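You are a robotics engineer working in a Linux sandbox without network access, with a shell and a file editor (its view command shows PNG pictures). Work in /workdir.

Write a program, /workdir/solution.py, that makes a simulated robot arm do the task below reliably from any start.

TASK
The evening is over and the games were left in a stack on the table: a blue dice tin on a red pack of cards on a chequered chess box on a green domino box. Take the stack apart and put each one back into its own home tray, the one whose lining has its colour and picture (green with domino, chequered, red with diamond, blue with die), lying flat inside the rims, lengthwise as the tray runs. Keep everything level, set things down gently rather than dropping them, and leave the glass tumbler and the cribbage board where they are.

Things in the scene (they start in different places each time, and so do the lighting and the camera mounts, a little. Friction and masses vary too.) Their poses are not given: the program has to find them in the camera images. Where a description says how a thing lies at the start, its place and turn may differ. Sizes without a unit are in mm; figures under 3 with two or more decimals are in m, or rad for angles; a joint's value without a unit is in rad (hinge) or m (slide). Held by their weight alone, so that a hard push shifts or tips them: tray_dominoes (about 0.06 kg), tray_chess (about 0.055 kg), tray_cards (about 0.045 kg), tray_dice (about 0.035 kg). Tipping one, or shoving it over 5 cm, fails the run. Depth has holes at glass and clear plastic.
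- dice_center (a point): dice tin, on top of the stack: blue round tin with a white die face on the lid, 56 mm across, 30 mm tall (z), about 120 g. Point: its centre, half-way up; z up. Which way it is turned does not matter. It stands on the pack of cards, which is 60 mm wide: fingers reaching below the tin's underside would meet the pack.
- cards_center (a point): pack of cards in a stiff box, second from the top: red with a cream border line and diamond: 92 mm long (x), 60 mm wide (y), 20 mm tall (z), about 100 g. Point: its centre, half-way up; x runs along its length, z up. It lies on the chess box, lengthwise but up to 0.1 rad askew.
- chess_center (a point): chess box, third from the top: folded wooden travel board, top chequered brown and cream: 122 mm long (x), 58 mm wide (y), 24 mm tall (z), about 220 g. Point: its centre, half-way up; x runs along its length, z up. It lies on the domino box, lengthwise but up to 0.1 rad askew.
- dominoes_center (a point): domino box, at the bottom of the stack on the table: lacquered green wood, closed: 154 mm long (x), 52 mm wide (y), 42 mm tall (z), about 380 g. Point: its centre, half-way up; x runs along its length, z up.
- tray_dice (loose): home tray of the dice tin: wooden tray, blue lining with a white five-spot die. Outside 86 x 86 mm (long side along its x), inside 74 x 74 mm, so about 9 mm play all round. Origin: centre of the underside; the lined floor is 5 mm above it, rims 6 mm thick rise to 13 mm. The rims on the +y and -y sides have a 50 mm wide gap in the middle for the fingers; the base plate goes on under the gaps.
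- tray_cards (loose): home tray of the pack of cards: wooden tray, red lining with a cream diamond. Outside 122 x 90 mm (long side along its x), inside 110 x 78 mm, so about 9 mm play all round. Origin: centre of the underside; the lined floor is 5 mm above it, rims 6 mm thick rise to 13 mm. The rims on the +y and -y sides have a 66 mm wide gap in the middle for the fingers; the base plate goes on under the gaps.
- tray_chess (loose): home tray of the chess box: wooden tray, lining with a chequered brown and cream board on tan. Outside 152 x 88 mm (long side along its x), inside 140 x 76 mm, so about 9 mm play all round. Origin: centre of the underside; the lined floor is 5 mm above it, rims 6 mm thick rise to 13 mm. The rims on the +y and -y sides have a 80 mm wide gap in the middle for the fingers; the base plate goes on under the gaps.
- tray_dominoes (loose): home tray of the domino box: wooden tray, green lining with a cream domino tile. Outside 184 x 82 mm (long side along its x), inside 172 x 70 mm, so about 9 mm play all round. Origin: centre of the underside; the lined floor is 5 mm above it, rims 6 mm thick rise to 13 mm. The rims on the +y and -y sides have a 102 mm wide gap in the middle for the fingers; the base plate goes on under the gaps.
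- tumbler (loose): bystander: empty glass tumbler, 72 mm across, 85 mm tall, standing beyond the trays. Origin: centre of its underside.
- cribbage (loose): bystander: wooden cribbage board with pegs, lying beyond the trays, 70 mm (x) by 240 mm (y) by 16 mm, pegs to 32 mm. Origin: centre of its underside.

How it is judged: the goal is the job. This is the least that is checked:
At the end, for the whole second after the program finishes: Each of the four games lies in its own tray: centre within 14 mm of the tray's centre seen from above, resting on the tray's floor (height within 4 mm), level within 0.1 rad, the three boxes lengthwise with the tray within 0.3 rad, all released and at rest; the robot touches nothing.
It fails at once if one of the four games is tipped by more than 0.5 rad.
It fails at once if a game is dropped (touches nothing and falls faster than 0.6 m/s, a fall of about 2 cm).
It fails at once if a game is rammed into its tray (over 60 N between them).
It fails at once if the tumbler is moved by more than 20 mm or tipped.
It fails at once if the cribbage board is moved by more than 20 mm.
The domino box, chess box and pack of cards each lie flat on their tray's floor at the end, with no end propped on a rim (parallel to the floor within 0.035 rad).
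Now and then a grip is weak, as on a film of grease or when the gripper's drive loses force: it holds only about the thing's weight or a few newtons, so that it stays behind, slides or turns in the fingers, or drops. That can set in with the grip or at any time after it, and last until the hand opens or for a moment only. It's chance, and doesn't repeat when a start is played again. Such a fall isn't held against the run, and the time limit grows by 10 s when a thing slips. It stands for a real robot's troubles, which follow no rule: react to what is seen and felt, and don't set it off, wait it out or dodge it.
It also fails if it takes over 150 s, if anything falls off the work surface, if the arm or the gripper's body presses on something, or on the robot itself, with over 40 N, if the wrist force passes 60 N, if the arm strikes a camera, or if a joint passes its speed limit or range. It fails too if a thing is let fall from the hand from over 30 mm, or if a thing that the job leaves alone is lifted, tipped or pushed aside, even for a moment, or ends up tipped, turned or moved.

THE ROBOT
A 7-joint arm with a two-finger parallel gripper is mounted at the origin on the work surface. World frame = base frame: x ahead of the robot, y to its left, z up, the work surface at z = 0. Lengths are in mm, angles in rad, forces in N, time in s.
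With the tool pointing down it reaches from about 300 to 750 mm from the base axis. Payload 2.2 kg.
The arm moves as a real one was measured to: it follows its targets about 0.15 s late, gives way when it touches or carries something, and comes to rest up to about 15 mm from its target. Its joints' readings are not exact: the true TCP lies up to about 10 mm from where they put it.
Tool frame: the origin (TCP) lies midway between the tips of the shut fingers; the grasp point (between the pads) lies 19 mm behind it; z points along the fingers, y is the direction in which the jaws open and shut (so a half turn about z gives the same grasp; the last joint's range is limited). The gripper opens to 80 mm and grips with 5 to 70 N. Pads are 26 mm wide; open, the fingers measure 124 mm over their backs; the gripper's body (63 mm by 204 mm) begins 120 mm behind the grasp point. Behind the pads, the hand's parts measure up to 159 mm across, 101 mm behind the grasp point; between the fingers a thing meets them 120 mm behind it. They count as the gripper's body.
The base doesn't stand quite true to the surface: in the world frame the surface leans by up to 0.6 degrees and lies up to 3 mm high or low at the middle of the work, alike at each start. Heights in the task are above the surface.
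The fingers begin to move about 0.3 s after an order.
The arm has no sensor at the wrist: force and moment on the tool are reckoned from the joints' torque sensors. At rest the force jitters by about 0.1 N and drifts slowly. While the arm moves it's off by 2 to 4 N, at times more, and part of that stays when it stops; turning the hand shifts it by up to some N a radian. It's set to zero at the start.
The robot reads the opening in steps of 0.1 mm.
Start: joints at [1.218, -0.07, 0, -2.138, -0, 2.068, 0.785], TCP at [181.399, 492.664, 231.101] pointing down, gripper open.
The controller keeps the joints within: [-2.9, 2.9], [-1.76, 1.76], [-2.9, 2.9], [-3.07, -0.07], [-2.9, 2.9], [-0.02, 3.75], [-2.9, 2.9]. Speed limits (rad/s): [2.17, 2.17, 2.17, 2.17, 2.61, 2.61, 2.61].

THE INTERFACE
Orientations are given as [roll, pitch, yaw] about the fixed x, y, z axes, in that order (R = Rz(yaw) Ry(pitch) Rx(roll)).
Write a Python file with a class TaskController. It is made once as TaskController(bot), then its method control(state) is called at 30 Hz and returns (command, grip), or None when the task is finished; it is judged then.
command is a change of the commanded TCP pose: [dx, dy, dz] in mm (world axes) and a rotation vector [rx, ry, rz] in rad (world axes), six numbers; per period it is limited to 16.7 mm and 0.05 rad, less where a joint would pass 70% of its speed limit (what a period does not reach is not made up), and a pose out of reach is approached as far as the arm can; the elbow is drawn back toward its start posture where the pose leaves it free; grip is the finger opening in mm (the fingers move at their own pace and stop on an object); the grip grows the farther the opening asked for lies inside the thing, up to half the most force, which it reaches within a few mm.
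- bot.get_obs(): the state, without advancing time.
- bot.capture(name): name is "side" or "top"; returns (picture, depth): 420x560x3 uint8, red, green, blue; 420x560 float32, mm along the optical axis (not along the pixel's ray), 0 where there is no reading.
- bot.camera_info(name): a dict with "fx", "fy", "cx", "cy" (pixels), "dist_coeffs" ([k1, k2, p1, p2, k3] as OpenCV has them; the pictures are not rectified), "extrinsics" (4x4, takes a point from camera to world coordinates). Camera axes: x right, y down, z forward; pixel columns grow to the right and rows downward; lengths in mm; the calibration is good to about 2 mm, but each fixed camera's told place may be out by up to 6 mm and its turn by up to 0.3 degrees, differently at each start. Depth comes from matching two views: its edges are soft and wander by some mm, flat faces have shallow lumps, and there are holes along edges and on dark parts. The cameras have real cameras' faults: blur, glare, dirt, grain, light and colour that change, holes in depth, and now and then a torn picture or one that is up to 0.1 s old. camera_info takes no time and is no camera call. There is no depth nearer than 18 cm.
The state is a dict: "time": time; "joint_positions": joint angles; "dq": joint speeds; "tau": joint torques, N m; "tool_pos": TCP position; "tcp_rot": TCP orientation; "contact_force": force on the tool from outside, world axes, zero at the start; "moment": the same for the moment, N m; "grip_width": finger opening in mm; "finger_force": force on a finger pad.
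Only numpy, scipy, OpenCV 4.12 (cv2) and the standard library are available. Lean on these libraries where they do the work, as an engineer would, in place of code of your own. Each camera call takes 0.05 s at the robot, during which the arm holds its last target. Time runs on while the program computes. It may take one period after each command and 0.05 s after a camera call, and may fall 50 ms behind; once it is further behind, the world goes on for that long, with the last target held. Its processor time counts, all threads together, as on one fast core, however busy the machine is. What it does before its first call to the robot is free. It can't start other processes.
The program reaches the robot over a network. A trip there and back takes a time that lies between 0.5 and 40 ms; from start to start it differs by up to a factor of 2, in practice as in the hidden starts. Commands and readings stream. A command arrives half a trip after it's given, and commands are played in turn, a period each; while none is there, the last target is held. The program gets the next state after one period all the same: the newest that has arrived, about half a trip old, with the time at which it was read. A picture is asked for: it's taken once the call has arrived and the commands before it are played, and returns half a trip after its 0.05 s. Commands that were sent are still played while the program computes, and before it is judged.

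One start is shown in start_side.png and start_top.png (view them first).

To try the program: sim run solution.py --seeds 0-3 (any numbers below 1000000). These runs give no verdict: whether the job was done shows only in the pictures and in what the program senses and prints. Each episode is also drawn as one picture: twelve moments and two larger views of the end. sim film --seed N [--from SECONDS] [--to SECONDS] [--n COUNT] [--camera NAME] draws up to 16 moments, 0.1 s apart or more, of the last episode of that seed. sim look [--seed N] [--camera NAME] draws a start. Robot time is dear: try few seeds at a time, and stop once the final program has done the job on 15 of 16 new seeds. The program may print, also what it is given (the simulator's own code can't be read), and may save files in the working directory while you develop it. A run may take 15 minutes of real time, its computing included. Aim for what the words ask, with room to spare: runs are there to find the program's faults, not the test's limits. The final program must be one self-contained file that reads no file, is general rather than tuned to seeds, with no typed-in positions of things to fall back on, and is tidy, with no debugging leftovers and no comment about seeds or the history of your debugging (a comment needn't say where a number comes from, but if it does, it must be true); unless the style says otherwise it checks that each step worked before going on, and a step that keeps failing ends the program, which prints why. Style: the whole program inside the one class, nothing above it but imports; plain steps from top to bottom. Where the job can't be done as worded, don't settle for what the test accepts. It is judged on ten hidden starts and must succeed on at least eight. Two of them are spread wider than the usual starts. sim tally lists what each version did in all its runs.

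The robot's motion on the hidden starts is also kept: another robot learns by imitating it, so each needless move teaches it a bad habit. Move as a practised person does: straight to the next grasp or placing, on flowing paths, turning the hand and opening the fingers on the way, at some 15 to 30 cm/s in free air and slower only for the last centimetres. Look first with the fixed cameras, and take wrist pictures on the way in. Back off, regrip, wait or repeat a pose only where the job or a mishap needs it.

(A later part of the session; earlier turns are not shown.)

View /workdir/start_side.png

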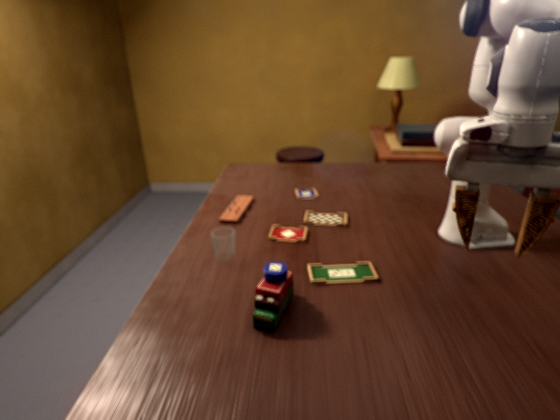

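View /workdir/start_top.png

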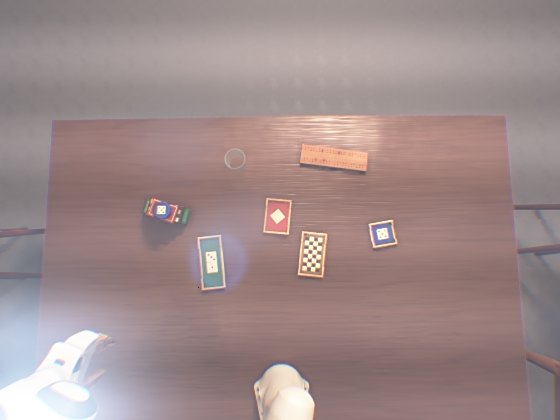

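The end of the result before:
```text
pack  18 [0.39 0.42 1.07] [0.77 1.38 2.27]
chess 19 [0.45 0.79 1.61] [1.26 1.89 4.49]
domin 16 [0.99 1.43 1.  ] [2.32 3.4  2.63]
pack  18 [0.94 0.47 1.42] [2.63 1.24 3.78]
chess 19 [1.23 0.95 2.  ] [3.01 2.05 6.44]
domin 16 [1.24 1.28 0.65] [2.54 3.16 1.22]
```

```bash
cd /workdir && cp keep.py solution.py && wc -l solution.py && sed -n 1,330p solution.py
```

```bash
cd /workdir && sed -n 330,800p solution.py
```

```text
833 solution.py
from types import SimpleNamespace

import cv2
import numpy as np
from scipy.interpolate import interp1d
from scipy.optimize import least_squares
from scipy.spatial.transform import Rotation


class TaskController:
    """Takes the stack of games apart and lays each game in its own tray.

    Everything is measured in the top camera's frame, with heights counted from the table.
    The same camera sights the grey cap on the wrist, which ties the arm's readings to that frame.
    A pose of the hand is [x, y, z, yaw, lean about x, lean about y]; lengths are in mm.
    """

    # Top of the stack first: size, weight (N), tray's outside, gap in its rims, and how far
    # above the underside the fingertips take hold.
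    GAMES = (("dice tin", (56, 56, 30), 1.2, (86, 86), 50, 12),
             ("pack of cards", (92, 60, 20), 1.0, (122, 90), 66, 6),
             ("chess box", (122, 58, 24), 2.2, (152, 88), 80, 7),
             ("domino box", (154, 52, 42), 3.7, (184, 82), 102, 16))
    FLOOR, RIM, RIM_WIDTH = 5, 13, 6
    TABLE_LEAN = np.array([-0.004, 0.002])    # the table's slope in the base frame
    DT, OPEN, TRIES = 1 / 30, 80.0, 5

    # The wrist cap, a slanted and slightly domed disc, and its place from the true fingertips
    # (ahead, to the left, up) as measured from trial placings and touches of the table.
    CAP_RADIUS, CAP_SLANT, CAP_DOME = 33.2, 0.22, 2.5
    CAP_PLACE = np.array([7.5, -4.2, 389.0])
    USUAL_OFFSET = np.array([-7.8, 3.6, -3.9])    # true fingertips from their reading: outward, to the left, up

    # The arm: its links (a, d in m, twist in quarter turns), and its servo as fitted to recorded moves.
    LINKS = ((0, 0.333, 0), (0, 0, -1), (0, 0.316, 1), (0.0825, 0, 1), (-0.0825, 0.384, -1), (0, 0, 1), (0.088, 0.107, 1))
    TOOL_LENGTH, LAG = 205.3, 0.19
    SPEED_LIMITS = np.array([2.17, 2.17, 2.17, 2.17, 2.61, 2.61, 2.61])
    FRICTION = np.array([1.46, 1.01, 0.45, 0.9, 0.64, 0.95, 0.35])
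    INERTIA = np.array([0.005, 0.005, 0.008, 0.004, 0, 0])    # over stiffness, in s^2
    JOINT_STIFFNESS = np.array([39.6, 17.4, 19.1, 21.1, 39.2, 27.2, 10.2])
    FLANGE_STIFFNESS = np.array([736, 736, 736, 8.1, 8.1, 8.1])

    def __init__(self, bot):
        cv2.setNumThreads(1)
        self.bot = bot
        self.camera = bot.camera_info("top")
        self.games = []
        for name, size, weight, outside, gap, tips in self.GAMES:
            tray = SimpleNamespace(size=(*outside, self.RIM), pose=None, base=0, round=False, tray=None,
                                   layers=self.tray_layers(name, outside, gap))
            self.games.append(SimpleNamespace(name=name, size=size, weight=weight, tips=tips, tray=tray,
                                              layers=self.game_layers(name, size), round=size[0] == size[1],
                                              lean=np.zeros(2), status="away", tries=0))
        self.sightings, self.lessons, self.bias = [], [], np.zeros(2)
        self.steps = self.tidy_up()

    def control(self, state):
        self.state = state
        try:
            return next(self.steps, None)
        except RuntimeError as reason:
            print("Stopped:", reason)
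            return None

    # ------------------------------------------------------------------ the job

    def tidy_up(self):
        self.survey()
        self.start_servo()
        while any(game.status != "home" for game in self.games):
            game = self.next_game()
            if game is None:
                yield from self.inspect()
                continue
            game.tries += 1
            if game.tries > self.TRIES:
                raise RuntimeError(f"the {game.name} is not in its tray after {self.TRIES} tries")
            done = (yield from self.pick(game)) and (yield from self.place(game))
            if not done:
                print(f"The {game.name} slipped from the fingers; looking for it.")
                yield from self.recover(game)
        print("All four games lie in their trays.")

    def next_game(self):
        return next((game for game in self.games if game.status == "away"), None)

    def pick(self, game):
        """Go to the game and close on it. Returns whether the fingers hold it."""
        yaw, game.place_yaw = self.choose_yaws(game)
        up = Rotation.from_rotvec([*game.lean, 0]).apply([0, 0, 1])
        depth = game.size[2] - game.tips
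        grasp = np.r_[np.r_[game.pose[:2], game.base + game.size[2]] - depth * up, yaw, game.lean]
        back = np.r_[(depth + 14) * up, 0, 0, 0]
        yield from self.travel(grasp + back, opening=self.OPEN)
        yield from self.line_up(grasp + back)
        for _ in range(3):
            side = yield from self.reach(grasp, depth)
            if not side:
                break
            print(f"A finger landed on the {game.name}; moving over.")
            grasp[:2] += self.turn(np.array([0, 7.0 * side]), yaw)
            yield from self.travel(grasp + back)
            yield from self.line_up(grasp + back)
        else:
            return False
        for attempt in range(3):
            self.grip = game.size[1] - 12
            yield from self.hold(3)
            if attempt == 0:
                self.review(self.look(), game.tray)
            yield from self.wait_for_fingers()
            self.held_width = self.state["grip_width"]
            fits = abs(self.held_width - game.size[1] + 2) < 4
            if fits and self.state["finger_force"] > 12:
                game.picked_at, game.bias = self.hand(), self.bias
                game.in_hand = np.r_[self.turn(game.pose[:2] - game.picked_at[:2], -yaw)[0], 0,
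                                     grasp[2] - game.picked_at[2]]
                return True
            print(f"The grip on the {game.name} is not firm.")
            self.grip = self.OPEN
            yield from self.wait_for_fingers()
            if not fits:
                break
        return False

    def place(self, game):
        """Carry the game over, lower it until it is felt to land, let go. False if it is lost."""
        target = np.r_[game.tray.pose[:2] - self.turn(game.in_hand[:2], game.place_yaw),
                       self.FLOOR + game.tips - game.in_hand[2], game.place_yaw, 0, 0]
        above = target + [0, 0, 28, 0, 0, 0]
        self.weight = game.weight
        yield from self.travel(above, load=game)
        if self.holding():
            yield from self.line_up(above)
        if self.holding():
            yield from self.set_down(target)
        self.weight = 0
        if not self.holding():
            return False
        self.grip = min(game.size[1] + 18, self.OPEN)
        yield from self.hold(3)
        view = self.look()
        game.placed_at = self.hand()
        game.pose, game.base, game.lean = game.tray.pose.copy(), self.FLOOR, np.zeros(2)
        game.status = "placed"
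        self.review(view, self.next_game())
        yield from self.wait_for_fingers()
        if self.state["grip_width"] < game.size[1] + 6:
            raise RuntimeError(f"the fingers did not let go of the {game.name}")
        return True

    def review(self, view, wanted_next=None):
        """Sight the wrist, measure the thing needed next anew, and check the games put down."""
        self.sight_wrist(view)
        seen = self.share_seen(view, wanted_next) if wanted_next else 0
        if seen > 0.55 and not self.locate(view, wanted_next) and seen > 0.9 and wanted_next is self.next_game():
            self.search(view, wanted_next)
        for game in self.games:
            if game.status == "placed" and self.share_seen(view, game) > 0.9:
                if self.locate(view, game) or self.search(view, game):
                    self.learn(game)
                    self.judge(game)

    def judge(self, game):
        """A game is home if it was seen to lie on its tray's floor, clear of the rims."""
        outline = self.turn(game.layers[0][1][:, :2], game.pose[2]) + game.pose[:2] - game.tray.pose[:2]
        reach = np.abs(self.turn(outline, -game.tray.pose[2])).max(axis=0)
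        room = min(np.array(game.tray.size[:2]) / 2 - self.RIM_WIDTH - reach)
        home = room > 1 and game.base < self.RIM and not game.lean.any()
        if game.status == "placed" and not home:
            print(f"The {game.name} does not lie clear of the rims; it will be set down again.")
        game.status = "home" if home else "away"

    def inspect(self):
        """Draw the hand back until a game not yet checked can be seen."""
        game = next(game for game in self.games if game.status == "placed")
        for pose in self.viewpoints(game.pose[:2]):
            yield from self.travel(pose)
            yield from self.hold(8)
            self.review(self.look())
            if game.status != "placed":
                return
        raise RuntimeError(f"the {game.name} can't be seen in its tray")

    def recover(self, game):
        """Get the hand out of the camera's way and find a game that has slipped, and what it may have shifted."""
        hand = self.hand()
        game.pose, game.base = hand[[0, 1, 3]], hand[2] - game.tips
        for pose in self.viewpoints(hand[:2]):
            yield from self.travel(pose, opening=self.OPEN)
            yield from self.hold(10)
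            view = self.look()
            if self.search(view, game):
                break
        else:
            raise RuntimeError(f"the {game.name} was not found lying face up after it slipped")
        for other in self.games:
            if self.share_seen(view, other.tray) > 0.3:
                self.locate(view, other.tray, [g for g in self.games if self.within(g.pose, other.tray, 80)])
            if other is game or (other.status == "home" and self.share_seen(view, other) > 0.9
                                 and self.locate(view, other)):
                self.judge(other)

    def viewpoints(self, spot):
        """Poses of the hand from which the arm leaves a spot in view, the nearest first."""
        bearing = np.arctan2(spot[1], spot[0])
        side = 1 if bearing < 0.35 else -1
        for swing in (0.5 * side, -0.6 * side, 0.95 * side):
            angle = np.clip(bearing + swing, -1.4, 1.4)
            yaw = np.clip(self.goal[3], angle - 1.7, angle + 3.2)
            yield np.r_[self.turn(np.array([400.0, 0]), angle), 170, yaw, 0, 0]

    def choose_yaws(self, game):
        """The hand's yaws at grasp and tray: the least turning, with room for the fingers and the last joint."""
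        half_turns = np.pi * np.arange(-2, 3)
        picks = game.tray.pose[2] + np.pi / 4 * np.arange(-6, 7) if game.round else game.pose[2] + half_turns
        options = []
        for pick in picks:
            blocked = self.highest((tuple(game.pose[:2]), (30, 105), np.degrees(pick)), game) > game.base + game.tips
            for place in game.tray.pose[2] + half_turns:
                last_joint = [np.arctan2(thing.pose[1], thing.pose[0]) - yaw + np.pi / 4
                              for thing, yaw in ((game, pick), (game.tray, place))]
                cost = abs(pick - self.goal[3]) + 1.5 * abs(place - pick) + 0.5 * abs(place)
                options.append((cost + 10 * blocked + 100 * (np.abs(last_joint).max() > 2.6), pick, place))
        return min(options)[1:]

    # ------------------------------------------------------------------ moving

    def start_servo(self):
        self.state = self.bot.get_obs()
        self.sent, self.goal = self.reading(), self.hand()
        self.offset = self.offset_at(self.sent[:2])
        self.trim, self.lead, self.error, self.weight = np.zeros(6), np.zeros(6), np.zeros(6), 0.0
        self.history = [(self.state["time"] - 1, self.sent)]
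        self.tail = []
        self.grip = self.OPEN

    @staticmethod
    def orientation(pose):
        return Rotation.from_rotvec([pose[4], pose[5], 0]) * Rotation.from_euler("xz", [np.pi, pose[3]])

    def reading(self):
        """The hand's pose as the joints tell it."""
        axes = Rotation.from_euler("xyz", self.state["tcp_rot"]).as_matrix()
        position = self.state["tool_pos"]
        middle = np.arctan2(position[1], position[0]) + np.pi / 4
        yaw = middle + (np.arctan2(axes[1, 0], axes[0, 0]) - middle + np.pi) % (2 * np.pi) - np.pi
        return np.r_[position, yaw, axes[1, 2], -axes[0, 2]]

    def hand(self):
        """The hand's pose in the camera's frame."""
        reading = self.reading()
        return reading + np.r_[self.offset_at(reading[:2]), 0, 0, 0]

    def jacobians(self):
        """How the flange (m, rad) and the hand's pose move with each joint."""
        frame, frames = np.eye(4), []
        for (a, d, twist), angle in zip(self.LINKS, self.state["joint_positions"]):
            c, s = np.cos(angle), np.sin(angle)
            ct, st = np.cos(twist * np.pi / 2), np.sin(twist * np.pi / 2)
            frame = frame @ [[c, -s, 0, a], [s * ct, c * ct, -st, -st * d], [s * st, c * st, ct, ct * d], [0, 0, 0, 1]]
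            frames.append(frame)
        axes, origins = np.array(frames)[:, :3, 2], np.array(frames)[:, :3, 3]
        flange = np.vstack([np.cross(axes, origins[-1] - origins).T, axes.T])
        tip = 1000 * flange[:3] + np.cross(axes, axes[-1] * self.TOOL_LENGTH).T
        return flange, np.vstack([tip, flange[[5, 3, 4]]])

    def give(self, flange, tool, velocity):
        """How far the arm falls short of its target through joint friction and the load's weight."""
        elbow = np.eye(7)[2] * -0.6 * self.state["joint_positions"][2]    # the controller draws the elbow back
        speeds = np.linalg.pinv(tool) @ (velocity - tool @ elbow) + elbow
        torques = self.FRICTION * np.tanh(speeds / 0.011) + flange[2] * self.weight
        stiffness = np.diag(self.JOINT_STIFFNESS) + flange.T * self.FLANGE_STIFFNESS @ flange
        return tool @ np.linalg.solve(stiffness, torques)

    def step(self, goal, correct=True):
        """One period's command: the goal, plus what the arm will give way, plus what it is seen to lack."""
        now = self.state["time"]
        self.goal = np.array(goal, float)
        if correct:
            self.offset += np.clip(self.offset_at(self.goal[:2]) - self.offset, -1, 1)
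        wanted = self.goal - np.r_[self.offset, 0, 0, 0] + (self.tail.pop(0) if self.tail else 0)
        self.history = self.history[-20:] + [(now, wanted)]
        past = interp1d(*zip(*self.history), axis=0)
        due, recent, earlier = past([now - self.LAG, now - 0.1, now - 0.2])
        velocity = (wanted - earlier) / 0.2
        acceleration = (wanted - 2 * recent + earlier) / 0.1 ** 2
        flange, tool = self.jacobians()
        if correct:
            self.error = error = (due - self.reading()) * [1, 1, 1, 1, 0.35, 0.35]
            calm = np.clip(1.5 - np.linalg.norm(velocity[:4] * [1, 1, 1, 150]) / 70, 0, 1)
            self.trim += self.DT * (0.8 * calm * error - (1 - calm) * self.trim)
            self.trim = np.clip(self.trim, *np.outer([-1, 1], [20, 20, 12, 0.15, 0.04, 0.04]))
            lead = self.give(flange, tool, velocity) + self.INERTIA * acceleration + 0.3 * calm * error
            self.lead += 0.8 * (lead - self.lead)
        change = wanted + self.lead + self.trim - self.sent
        change /= max(1, np.linalg.norm(change[:3]) / 15, np.linalg.norm(change[3:]) / 0.048,
                      np.max(np.abs(np.linalg.pinv(tool) @ change) / (0.58 * self.SPEED_LIMITS * self.DT)))
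        spin = self.orientation(self.sent + change) * self.orientation(self.sent).inv()
        self.sent = self.sent + change
        return np.r_[change[:3], spin.as_rotvec()], self.grip

    def hold(self, periods):
        for _ in range(periods):
            yield self.step(self.goal, correct=False)

    def holding(self):
        return self.state["finger_force"] > 0.3 or self.state["grip_width"] > self.held_width - 3

    def wait_for_fingers(self):
        """Wait until the fingers are near the opening asked for, or have closed on something."""
        widths = []
        for _ in range(45):
            widths.append(self.state["grip_width"])
            closed = self.grip < widths[-1] < self.OPEN - 12 and len(widths) > 3 and np.ptp(widths[-3:]) < 0.3
            if closed or abs(widths[-1] - self.grip) < 4:
                return
            yield self.step(self.goal, correct=False)

    def ease(self, seconds, ramp=None):
        """Shares of a way, one per period: a smooth start, a steady middle and a smooth stop."""
        count = max(int(np.ceil(seconds / self.DT)), 2)
        t = (np.arange(count) + 0.5) * self.DT
        ramp = min(ramp or seconds, seconds / 2)
        speed = np.sin(np.pi / 2 * np.clip(np.minimum(t, t[::-1]) / ramp, 0, 1)) ** 1.5
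        return np.cumsum(speed) / speed.sum()

    def travel(self, end, load=None, opening=None):
        """One arc to a pose: rise, cross and sink overlap as far as the things below allow.
```

```text

        Its last few millimetres are left as a tail, which blends into whatever move comes next.
        """
        start = self.goal.copy()
        way = end - start
        swing = np.arctan2(end[1], end[0]) - np.arctan2(start[1], start[0])
        seconds = max(np.linalg.norm(way[:2]) / 270, abs(way[3]) / 1.25, abs(way[3] - swing) / 1.3, 0.25) + 0.55
        path = start + np.outer(self.ease(seconds, 0.65), way)
        needed = np.array([self.clear_height(pose, load) for pose in path], float)
        needed[np.linalg.norm(path[:, :2] - start[:2], axis=1) < 2] = -np.inf
        needed[np.linalg.norm(path[:, :2] - end[:2], axis=1) < 4] = -np.inf
        cruise = max(start[2], end[2], needed.max() + 5)
        rise, before = self.climb(start[2], cruise, needed)
        sink, after = self.climb(end[2], cruise, needed[::-1])
        path = np.pad(path, ((before, after), (0, 0)), mode="edge")
        count = max(len(path), len(rise), len(sink))
        path = np.pad(path, ((0, count - len(path)), (0, 0)), mode="edge")
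        rise, sink = (np.pad(z, (0, count - len(z)), mode="edge") for z in (rise, sink))
        path[:, 2] = np.minimum(rise, sink[::-1])
        for index, pose in enumerate(path):
            if load is not None and not self.holding():
                return
            if index > count - 9 and np.linalg.norm((pose - end)[:4] * [1, 1, 0.5, 80]) < 4:
                self.goal, self.tail = end.copy(), list(path[index:] - end)
                return
            if opening is not None and pose[2] > min(start[2] + 25, cruise - 1):
                self.grip = opening
            yield self.step(pose)

    def climb(self, low, cruise, needed):
        """Heights from low to cruise, as gradual as is free, and the periods by which they lead the crossing."""
        quickest = 0.4 + (cruise - low) / 220
        options = []
        for seconds in np.linspace(max(quickest, 0.85 * len(needed) * self.DT), quickest, 6):
            heights = np.r_[low, low + (cruise - low) * self.ease(seconds)]
            options.append((heights, max(0, np.max(np.searchsorted(heights, needed) - np.arange(len(needed))))))
        return min(options, key=lambda option: option[1])

    def clear_height(self, pose, load):
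        """The TCP height at which the fingers and their load pass over everything at a pose."""
        swept = (tuple(pose[:2]), ((load.size[0] if load else 26) + 30, 120), np.degrees(pose[3]))
        return max(self.highest(swept, load), self.RIM) + (16 + load.tips - load.in_hand[2] if load else 12)

    def highest(self, area, but):
        """The top of the tallest bystander or game (but one) that reaches into a rectangle."""
        things = self.bystanders + [((tuple(game.pose[:2]), game.size[:2], np.degrees(game.pose[2])),
                                     game.base + game.size[2]) for game in self.games if game is not but]
        return max((top for shape, top in things if cv2.rotatedRectangleIntersection(area, shape)[0]), default=0)

    def line_up(self, above):
        """Go on only when the wrist has been sighted and the hand keeps to its path."""
        for count in range(90):
            if not self.sightings:
                if count >= 8:
                    self.sight_wrist(self.look())
                if count > 14:
                    raise RuntimeError("the wrist can't be made out in the top picture")
            elif max(np.linalg.norm(self.error[:2]), 80 * abs(self.error[3]),
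                     np.linalg.norm(self.offset - self.offset_at(above[:2]))) < 4:
                return
            yield self.step(above)
        raise RuntimeError("the hand does not reach its place over the target")

    def reach(self, grasp, depth):
        """Lower the open fingers around a game. If one lands on it, return its side: 1 left, -1 right."""
        start, force, moment = self.goal.copy(), self.state["contact_force"][2], self.state["moment"]
        shares = self.ease(0.35 + np.linalg.norm((grasp - start)[:3]) / 90)
        for count, share in enumerate(np.r_[shares, np.ones(20)]):
            if self.state["finger_force"] > 2 and self.state["contact_force"][2] - force > 4:
                self.goal[2] = self.hand()[2] + 1
                if self.hand()[2] < grasp[2] + depth - 4.5:    # beside the game already, on a rim: grip here
                    break
                return 1 if self.turn((self.state["moment"] - moment)[:2], -grasp[3])[0] > 0 else -1
            if count >= len(shares) and self.hand()[2] < grasp[2] + 3:
                break
            yield self.step(start + share * (grasp - start))
        return 0

    def set_down(self, target):
        """Sink, slowing down, until the load rests. A touch that comes early is pressed home, to lay it flat."""
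        pose, free, forces = self.goal.copy(), [], []
        for count in range(150):
            forces.append(self.state["contact_force"][2])
            if pose[2] > target[2] + 4:
                free = forces[-12:]
            pressing = np.mean(forces[-2:]) - np.median(free)
            height = self.hand()[2] - target[2]
            if pressing > (3.5 if height < 4 else 10) or height < -6 or not self.holding():
                self.goal[2] = self.hand()[2] - 2
                return
            if pose[2] < target[2] - 25:
                break
            if count == 9:
                self.sight_wrist(self.look())
            pose[2] -= self.DT * min(np.clip(5 * (pose[2] - target[2]), 22, 60), 15 * (count + 1))
            yield self.step(pose, correct=pressing < 2.5)
        raise RuntimeError("the tray's floor was not felt under the game")

    # ------------------------------------------------------------------ shapes

    @staticmethod
    def turn(points, angle):
        return points @ np.array([[np.cos(angle), np.sin(angle)], [-np.sin(angle), np.cos(angle)]])

    @staticmethod
    def block(length, width, heights, x=0.0, y=0.0):
        return np.array([[x + a * length / 2, y + b * width / 2, z] for z in heights
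                         for a, b in ((-1, -1), (1, -1), (1, 1), (-1, 1))])

    @staticmethod
    def disc(length, width, heights, corners=24):
        angles = np.linspace(0, 2 * np.pi, corners, endpoint=False)
        return np.array([[length / 2 * np.cos(a), width / 2 * np.sin(a), z] for z in heights for a in angles])

    def chequers(self, paint, length, width, heights):
        return [(paint, self.block(length, width, heights, (i - 3.5) * length, (j - 1.5) * width))
                for i in range(8) for j in range(4) if (i + j) % 2]

    def game_layers(self, name, size):
        """Convex patches (paint number, corners) that draw a game, the lowest first."""
        length, width, height = size
        top = [height]
        if name == "dice tin":
            return [(1, self.disc(length, width, [0, height])), (2, self.disc(length, width, top)),
                    (3, self.disc(33, 33, top))]
        layers = [(1, self.block(length, width, [0, height])), (2, self.block(length, width, top))]
        if name == "pack of cards":
            layers += [(3, self.block(84, 52, top)), (4, self.block(78, 46, top)),
                       (3, self.disc(46, 42, top, corners=4))]
        elif name == "chess box":
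            layers += self.chequers(3, 14, 14, top)
        else:
            layers.append((3, self.block(43, 23, top)))
        return layers

    def tray_layers(self, name, size, gap):
        """Convex patches (paint number, corners) that draw a tray, the lowest first."""
        length, width = size
        rim, floor, stub = self.RIM_WIDTH, [self.FLOOR], (length - gap) / 2
        layers = [(1, self.block(length, width, [0, self.FLOOR])), (2, self.block(length, width, floor)),
                  (3, self.block(length - 2 * rim, width - 2 * rim, floor))]
        if name == "dice tin":
            layers.append((4, self.block(39, 39, floor)))
        elif name == "pack of cards":
            layers.append((4, self.disc(57, 57, floor, corners=4)))
        elif name == "domino box":
            layers.append((4, self.block(75, 39, floor)))
        else:
            layers += self.chequers(4, 15, 15, floor)
        for paint, heights in ((1, [self.FLOOR, self.RIM]), (2, [self.RIM])):
            for a in (-1, 1):
                layers.append((paint, self.block(rim, width, heights, a * (length - rim) / 2)))
                layers += [(paint, self.block(stub, rim, heights, a * (length - stub) / 2, b * (width - rim) / 2))
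                           for b in (-1, 1)]
        return layers

    def within(self, points, thing, margin):
        """Which points lie over a thing's footprint, widened by a margin."""
        local = self.turn(points[..., :2] - thing.pose[:2], -thing.pose[2])
        return (np.abs(local) < np.array(thing.size[:2]) / 2 + margin).all(axis=-1)

    # ------------------------------------------------------------------ seeing

    def survey(self):
        """From the start pose: find the table, the stack, the trays and the bystanders."""
        camera = self.camera
        self.lens = np.array([[camera["fx"], 0, camera["cx"]], [0, camera["fy"], camera["cy"]], [0, 0, 1]])
        shots = [self.bot.capture("top") for _ in range(3)]
        picture, depth = (np.median(np.array(part, np.float32), axis=0) for part in zip(*shots))
        pixels = np.indices(depth.shape, np.float32)[::-1].reshape(2, -1).T.copy()
        rays = cv2.undistortPoints(pixels, self.lens, camera["dist_coeffs"]).reshape(*depth.shape, 2)
        self.rays = np.dstack([rays, np.ones_like(depth)])
        self.to_table = np.array(camera["extrinsics"], float)
        self.level(self.unpack(picture, depth))
        view = self.unpack(picture, depth)
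        self.find_stack(view)
        self.find_trays(view)
        self.find_bystanders(view)

    def look(self):
        before = self.reading()
        picture, depth = self.bot.capture("top")
        self.state = self.bot.get_obs()
        view = self.unpack(picture.astype(np.float32), depth)
        view.reading, view.moved = (before + self.reading()) / 2, (self.reading() - before)[:3]
        return view

    def unpack(self, picture, depth):
        """A view: each pixel's colour, point and height above the table."""
        points = cv2.transform(self.rays * depth[..., None], self.to_table[:3])
        height = np.where(depth > 0, points[..., 2], 0).astype(np.float32)
        return SimpleNamespace(picture=picture, points=points, height=height, valid=depth > 0)

    def project(self, points):
        inverse = np.linalg.inv(self.to_table)
        pixels = cv2.projectPoints(points.reshape(-1, 3).astype(float), cv2.Rodrigues(inverse[:3, :3])[0],
                                   inverse[:3, 3], self.lens, self.camera["dist_coeffs"])[0]
        return pixels.reshape(*points.shape[:-1], 2).astype(np.float32)

    @staticmethod
    def in_reach(view):
        x, y = view.points[..., 0], view.points[..., 1]
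        return view.valid & (x > 200) & (x * x + y * y < 850 ** 2)

    def level(self, view):
        """Fit the table's plane and turn the camera's frame so that the table is z = 0."""
        points = view.points[self.in_reach(view) & (np.abs(view.height) < 25)][::5]
        terms = np.c_[points[:, :2] - points[:, :2].mean(axis=0), np.ones(len(points))]
        plane = least_squares(lambda p: terms @ p - points[:, 2], np.zeros(3), lambda p: terms.copy(),
                              loss="cauchy", f_scale=2.5).x
        middle = np.r_[points[:, :2].mean(axis=0), plane[2]]
        change = np.eye(4)
        change[:3, :3] = Rotation.from_rotvec([-plane[1], plane[0], 0]).as_matrix()
        change[:3, 3] = middle * [1, 1, 0] - change[:3, :3] @ middle
        self.to_table = change @ self.to_table

    @staticmethod
    def blobs(mask, least):
        """The connected parts of a mask that have at least so many pixels, the largest first."""
        _, labels, stats, _ = cv2.connectedComponentsWithStats(mask.astype(np.uint8))
        areas = stats[1:, cv2.CC_STAT_AREA]
        return [labels == i + 1 for i in np.argsort(-areas) if areas[i] >= least]

    def enclose(self, points):
        """Pose (x, y, yaw of the long side) and sides of the rectangle that some points fill."""
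        _, sides, degrees = cv2.minAreaRect(points[:, :2].astype(np.float32))
        yaw = np.radians(degrees + 90 * (sides[0] < sides[1]))
        ends = np.percentile(self.turn(points[:, :2], -yaw), [2, 98], axis=0)
        return np.r_[self.turn(ends.mean(axis=0), yaw), yaw], (ends[1] - ends[0]) / 0.96

    def find_stack(self, view):
        """Slice the stack by height for a first guess at each game, then fit it in colour."""
        top = sum(game.size[2] for game in self.games)
        stacks = [blob for blob in self.blobs(self.in_reach(view) & (view.height > 22), 300)
                  if abs(np.percentile(view.height[blob], 90) - top) < 12]
        if not stacks:
            raise RuntimeError("the stack was not found")
        points = view.points[stacks[0]]
        red, green = view.picture[..., :1], view.picture[..., 1:2]
        greenness = SimpleNamespace(picture=1200 * (green - red) / (view.picture.sum(axis=2, keepdims=True) + 40),
                                    height=view.height)
        for index, game in enumerate(self.games):
            game.base = top = top - game.size[2]
            game.pose = self.enclose(points[points[:, 2] > top + 0.55 * game.size[2]])[0]
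            # Only the ends of the domino box show, often in shadow: its hue marks them best.
            self.locate(greenness if game.name == "domino box" else view, game, self.games[:index])

    def find_trays(self, view):
        """Find each tray, the longest first, as a slightly raised bright outline of its own size.

        Outline and size tell the trays apart even where glare washes out their linings.
        """
        cell = 3.0
        grid = np.stack(np.meshgrid(np.arange(150, 900, cell), np.arange(-750, 750, cell), [9.0]), -1)[:, :, 0]
        pixels = cv2.resize(self.project(cv2.resize(grid, None, fx=0.2, fy=0.2, interpolation=cv2.INTER_AREA)),
                            grid.shape[1::-1])
        bright = view.picture @ np.float32([0, 0.6, 0.4]) + 2 * np.clip(view.height, -5, self.RIM)
        bright = cv2.GaussianBlur(cv2.remap(bright, pixels, None, cv2.INTER_CUBIC), (0, 0), 0.8)
        slope = (cv2.Sobel(bright, -1, 1, 0) + 1j * cv2.Sobel(bright, -1, 0, 1)) / 8
        slope = (slope / (np.abs(slope) + 4)).ravel()
        raised = cv2.blur(cv2.remap(view.height, pixels, None, cv2.INTER_LINEAR), (15, 15))
        radius = np.linalg.norm(grid[..., :2], axis=-1)
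        free = (raised > 2) & (raised < 11) & (grid[..., 0] > 260) & (radius < 780) & (np.abs(grid[..., 1]) < 640)
        free &= ~self.within(grid, self.games[-1], 30)
        for game in self.games[::-1]:
            tray, cells, best = game.tray, np.flatnonzero(free), (0.15, None, None)
            corners = self.block(*tray.size[:2], [0])[:, :2]
            sides = np.roll(corners, -1, axis=0) - corners
            marks = corners[:, None] + np.linspace(0.05, 0.95, 12)[:, None] * sides[:, None]
            for yaw in np.arange(-np.pi / 2, np.pi / 2, 0.06):
                shifts = np.rint(self.turn(marks, yaw) / cell).astype(int) @ [1, grid.shape[1]]
                inward = 1j ** np.arange(1, 5) * np.exp(1j * yaw)
                edges = np.array([(slope[cells + shifts[k][:, None]].reshape(3, 4, -1).mean(axis=1)
                                   * inward[k].conjugate()).real for k in range(4)]).reshape(12, -1)
                scores = np.sort(edges, axis=0)[:6].mean(axis=0)
                if scores.max(initial=0) > best[0]:
                    best = (scores.max(), cells[scores.argmax()], yaw)
            if best[1] is None:
                raise RuntimeError(f"the tray of the {game.name} was not found")
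            tray.pose = np.r_[grid.reshape(-1, 3)[best[1], :2], best[2]]
            turns = (0, np.pi / 2) if game.round else (0,)    # a square tray's gaps may face either way
            tray.pose = max((self.fit(view, tray, tray.pose + [0, 0, turn]) for turn in turns), key=lambda f: f[0])[1]
            free &= ~self.within(grid, tray, 30)

    def find_bystanders(self, view):
        """Note what else stands on the table: raised things, and glass, which leaves a hole in depth."""
        self.bystanders = []
        others = self.in_reach(view) & (view.height > 11) & (view.height < 100)
        for game in self.games:
            others &= ~self.within(view.points, game, 15) & ~self.within(view.points, game.tray, 5)
        for blob in self.blobs(others, 300):
            self.bystanders.append((cv2.minAreaRect(view.points[blob][:, :2].astype(np.float32)), 32))
        for blob in self.blobs(~view.valid, 80):
            rays, eye = self.rays[blob] @ self.to_table[:3, :3].T, self.to_table[:3, 3]
            shape = cv2.minAreaRect((eye + rays * (45 - eye[2]) / rays[:, 2:])[:, :2].astype(np.float32))
            if 55 < min(shape[1]) and max(shape[1]) < 110 and not self.within(np.array(shape[0]), self.games[-1], 20):
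                self.bystanders.append((shape, 85))

    def draw(self, thing, pose, corner, shape):
        """Each paint's share of every pixel in a window of the picture, with a thing at a pose."""
        fine = 5
        corners = np.vstack([patch for _, patch in thing.layers])
        pixels = self.project(np.c_[self.turn(corners[:, :2], pose[2]) + pose[:2], corners[:, 2] + thing.base])
        pixels = np.rint(((pixels - corner + 0.5) * fine - 0.5) * 16).astype(np.int32)
        canvas = np.zeros((shape[0] * fine, shape[1] * fine), np.uint8)
        for paint, patch in thing.layers:
            cv2.fillConvexPoly(canvas, cv2.convexHull(pixels[:len(patch)]), paint, shift=4)
            pixels = pixels[len(patch):]
        shares = [cv2.resize(cv2.inRange(canvas, paint, paint), shape[::-1], interpolation=cv2.INTER_AREA)
                  for paint in range(5)]
        return cv2.GaussianBlur(np.dstack(shares).astype(np.float32) / 255, (0, 0), 0.7)

    def share_seen(self, view, thing):
        """The share of a thing's top that nothing taller hides from the camera."""
        top = thing.base + thing.size[2]
        spots = np.stack(np.meshgrid(*[np.linspace(-side / 2, side / 2, 9) for side in thing.size[:2]]), -1)
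        pixels = self.project(np.dstack([self.turn(spots, thing.pose[2]) + thing.pose[:2], np.full((9, 9), top)]))
        return 1 - cv2.remap(self.taller(view, top), pixels, None, cv2.INTER_NEAREST, borderValue=1).mean()

    @staticmethod
    def taller(view, top):
        return cv2.dilate((view.height > top + 15).astype(np.uint8), np.ones((7, 7), np.uint8))

    def window(self, thing):
        """The square of the picture around a thing: its corner pixel, its shape and its slice."""
        centre, beside = self.project(np.r_[thing.pose[:2], thing.base + thing.size[2]] + np.eye(2, 3, -1))
        half = int((np.hypot(*thing.size[:2]) / 2 + 30) * np.linalg.norm(beside - centre))
        corner = np.clip(centre.astype(int) - half, 0, np.array(self.rays.shape[1::-1]) - 2 * half)
        return corner, (2 * half, 2 * half), np.s_[corner[1]:corner[1] + 2 * half, corner[0]:corner[0] + 2 * half]

    def pixels_per_mm(self, thing):
        centre, *moved = self.project(np.r_[thing.pose[:2], thing.base + thing.size[2]] + np.eye(3, k=-1))
        return centre, (np.array(moved) - centre).T

    def locate(self, view, thing, under=()):
        """Measure a thing anew near its last pose, perhaps under some games. Returns whether it is there."""
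        is_game = thing.tray is not None
        starts = [thing.pose]
        if is_game and under:
            starts.append(np.r_[under[-1].pose[:2], thing.pose[2]])
        elif is_game and self.share_seen(view, thing) > 0.85:
            starts = [self.slide(view, thing)]
        score, pose = max((self.fit(view, thing, start, under) for start in starts), key=lambda found: found[0])
        if score < 0.5 or np.linalg.norm(pose[:2] - starts[0][:2]) > 12:
            return False
        if is_game and not under:
            window = self.window(thing)[2]
            on_top = self.within(view.points[window], SimpleNamespace(pose=pose, size=thing.size), -12)
            heights = view.height[window][on_top]
            if len(heights) < 10 or abs(np.median(heights) - thing.base - thing.size[2]) > 8:
                return False
        thing.pose = pose
        return True

    def slide(self, view, game):
        """A game's rough place near its last pose: where its top's pattern and its height match best."""
        corner, shape, window = self.window(game)
        shares = self.draw(game, game.pose, corner, shape)[7:-7, 7:-7]
        face = shares[..., 2:].sum(axis=2)
        clear = 1 - self.taller(view, game.base + game.size[2])[window]
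        height = np.clip(view.height[window] - game.base, 0, game.size[2]) * clear
        green = view.picture[window][..., 1]
        match = np.nan_to_num(cv2.matchTemplate(green, shares[..., 3], cv2.TM_CCOEFF_NORMED, mask=np.uint8(face > 0.5)),
                              posinf=0, neginf=0)
        match += 3 * cv2.matchTemplate(height.astype(np.float32), face, cv2.TM_CCOEFF_NORMED)
        shift = np.array(cv2.minMaxLoc(match)[3]) - 7
        return game.pose + np.r_[np.linalg.solve(self.pixels_per_mm(game)[1], shift), 0]

    def fit(self, view, thing, start, under=()):
        """Refine a pose by matching a drawing of the thing to the picture: (share explained, pose).

        The colours of the paints and of the ground around, and the light's slope, are fitted too.
        Relief serves as one more, faint colour, which takes over where glare leaves no other.
        """
        pose = start.copy()
        corner, shape, window = self.window(thing)
        centre, scale = self.pixels_per_mm(thing)
        relief = 26 * np.clip((view.height[window] - thing.base) / thing.size[2], -0.3, 1)
        picture = np.dstack([view.picture[window], relief])
        hidden = self.taller(view, max(item.base + item.size[2] for item in (thing, *under)))[window] > 0
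        for game in under:
            hidden |= self.draw(game, game.pose, corner, shape)[..., 0] < 0.9
        spokes = (np.indices(shape)[::-1].transpose(1, 2, 0) + corner - centre) @ np.linalg.inv(scale).T
        spokes += thing.pose[:2] - start[:2]
        bearing = np.arctan2(spokes[..., 1], spokes[..., 0])[..., None] - np.arange(10) * np.pi / 5
        sectors = np.clip(1 - np.abs((bearing + np.pi) % (2 * np.pi) - np.pi) / (np.pi / 5), 0, 1)
        if thing.tray is not None and thing.tray.pose is not None:
            rims = self.draw(thing.tray, thing.tray.pose, corner, shape)[..., 1:3]
            sectors = np.dstack([sectors * (1 - rims.sum(axis=2, keepdims=True)), rims])
        for _ in range(12):
            shares = self.draw(thing, pose, corner, shape)
            used = (cv2.dilate(np.uint8(shares[..., 0] < 0.5), np.ones((5, 5))) > 0) & ~hidden
            if used.sum() < 40:
                return 0, start
            seen = picture[used] - picture[used].mean(axis=0)
            terms = np.dstack([shares[..., 1:], shares[..., :1] * sectors, spokes / 50])[used]
            colours = np.linalg.solve(terms.T @ terms + 0.01 * np.eye(terms.shape[1]), terms.T @ seen)
            misfit = seen - terms @ colours
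            error = np.linalg.norm(misfit, axis=1)
            weights = 1 / np.sqrt(1 + (error / (2.5 * np.median(error) + 1)) ** 2)
            ground = sectors[used] @ colours[4:-2]
            slopes = np.stack([slope[used][:, 1:] @ colours[:4] + slope[used][:, :1] * ground
                               for slope in np.gradient(shares, axis=(1, 0))], axis=-1) @ scale
            spin = slopes[..., 1] * spokes[used][:, :1] - slopes[..., 0] * spokes[used][:, 1:]
            effects = np.dstack([slopes, spin * (not thing.round) / 50]) * weights[:, None, None]
            change = -np.linalg.lstsq(effects.reshape(-1, 3), (misfit * weights[:, None]).ravel(), rcond=1e-3)[0]
            pose += np.clip(change, -3, 3) / [1, 1, 50]
            if np.abs(change).max() < 0.12:
                break
        return 1 - np.sum(misfit ** 2) / max(np.sum(seen ** 2), 1), pose

    def search(self, view, game):
        """Find a game anywhere on the table as the one raised patch that nothing else accounts for."""
        ground = np.zeros_like(view.height)
        for other in self.games:
            if other is not game:
                over = self.within(view.points, other, 5)
                ground[over] = np.maximum(ground[over], other.base + other.size[2])
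        new = self.in_reach(view) & (view.height > np.maximum(ground + 9, 15)) & (view.height < 140)
        for (centre, sides, degrees), top in self.bystanders:
            thing = SimpleNamespace(pose=np.r_[centre, np.radians(degrees)], size=sides)
            new &= ~(self.within(view.points, thing, 5) & (view.height < top - 8))
        for blob in self.blobs(new, 100):
            inner = view.points[cv2.erode(blob.astype(np.uint8), np.ones((7, 7))) > 0]
            if len(inner) < 20:
                continue
            middle = inner.mean(axis=0)
            terms = np.c_[inner[:, :2] - middle[:2], np.ones(len(inner))]
            plane = least_squares(lambda p: terms @ p - inner[:, 2], [0, 0, middle[2]], loss="cauchy", f_scale=2).x
            points = view.points[blob]
            below = (points[:, :2] - middle[:2]) @ plane[:2] + plane[2] - points[:, 2]
            pose, sides = self.enclose(points[below < 0.4 * game.size[2]])
            top = (pose[:2] - middle[:2]) @ plane[:2] + plane[2]
            if np.abs(np.subtract(sides, game.size[:2])).max() > 14 or top < game.size[2] - 6:
                continue
            game.pose, game.base = pose, max(top - game.size[2], 0)
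            game.lean = np.array([plane[1], -plane[0]]) * (np.hypot(*plane[:2]) > 0.07)
            self.locate(view, game)
            return True
        return False

    def sight_wrist(self, view):
        """Measure how far the hand is from where the joints put it, if the wrist is in the picture."""
        spot = view.reading[:2]
        up = self.orientation(view.reading).apply([0, 0, -1]) + np.r_[self.TABLE_LEAN, 0]
        ahead = np.cross(up, self.jacobians()[0][3:, 5])
        ahead *= np.sign(ahead[:2] @ spot)
        expected = (view.reading[:3] + self.outward(self.USUAL_OFFSET, spot)
                    + self.CAP_PLACE @ [ahead, np.cross(up, ahead), up])
        column, row = self.project(expected).astype(int)
        window = np.s_[max(row - 35, 0):row + 35, max(column - 35, 0):column + 35]
        points = view.points[window][view.valid[window]]

        # In depth: the middle of the wrist's top 7 mm, which seems shifted toward the camera.
        cap = expected.copy()
        to_camera = self.to_table[:3, 3] - cap
        for _ in range(3):
            near = points[np.linalg.norm(points - cap, axis=1) < 60] - cap
            heights = near @ (up + self.CAP_SLANT * ahead)
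            on_cap = heights[np.linalg.norm(near[:, :2], axis=1) < 22]
            if len(on_cap) < 40:
                return
            middle = near[heights > np.median(on_cap) - 7, :2].mean(axis=0)
            cap += np.r_[middle - 10.7 * to_camera[:2] / to_camera[2] + 2.1 * ahead[:2], np.median(on_cap)]

        # In colour, unless glare blurs it: the circle where the grey cap meets the white housing.
        spokes = self.disc(2, 2, [0], corners=48)[:, :2] @ [ahead - self.CAP_SLANT * up, np.cross(up, ahead)]
        radii = self.CAP_RADIUS + np.arange(-7, 7, 0.5)
        ends = self.project(cap - up * self.CAP_DOME + spokes[:, None] * radii[[0, -1], None])
        pixels = np.linspace(ends[:, 0], ends[:, 1], len(radii), axis=1, dtype=np.float32)
        steps = np.gradient(cv2.remap(view.picture, pixels, None, cv2.INTER_CUBIC)[..., 1], axis=1)
```

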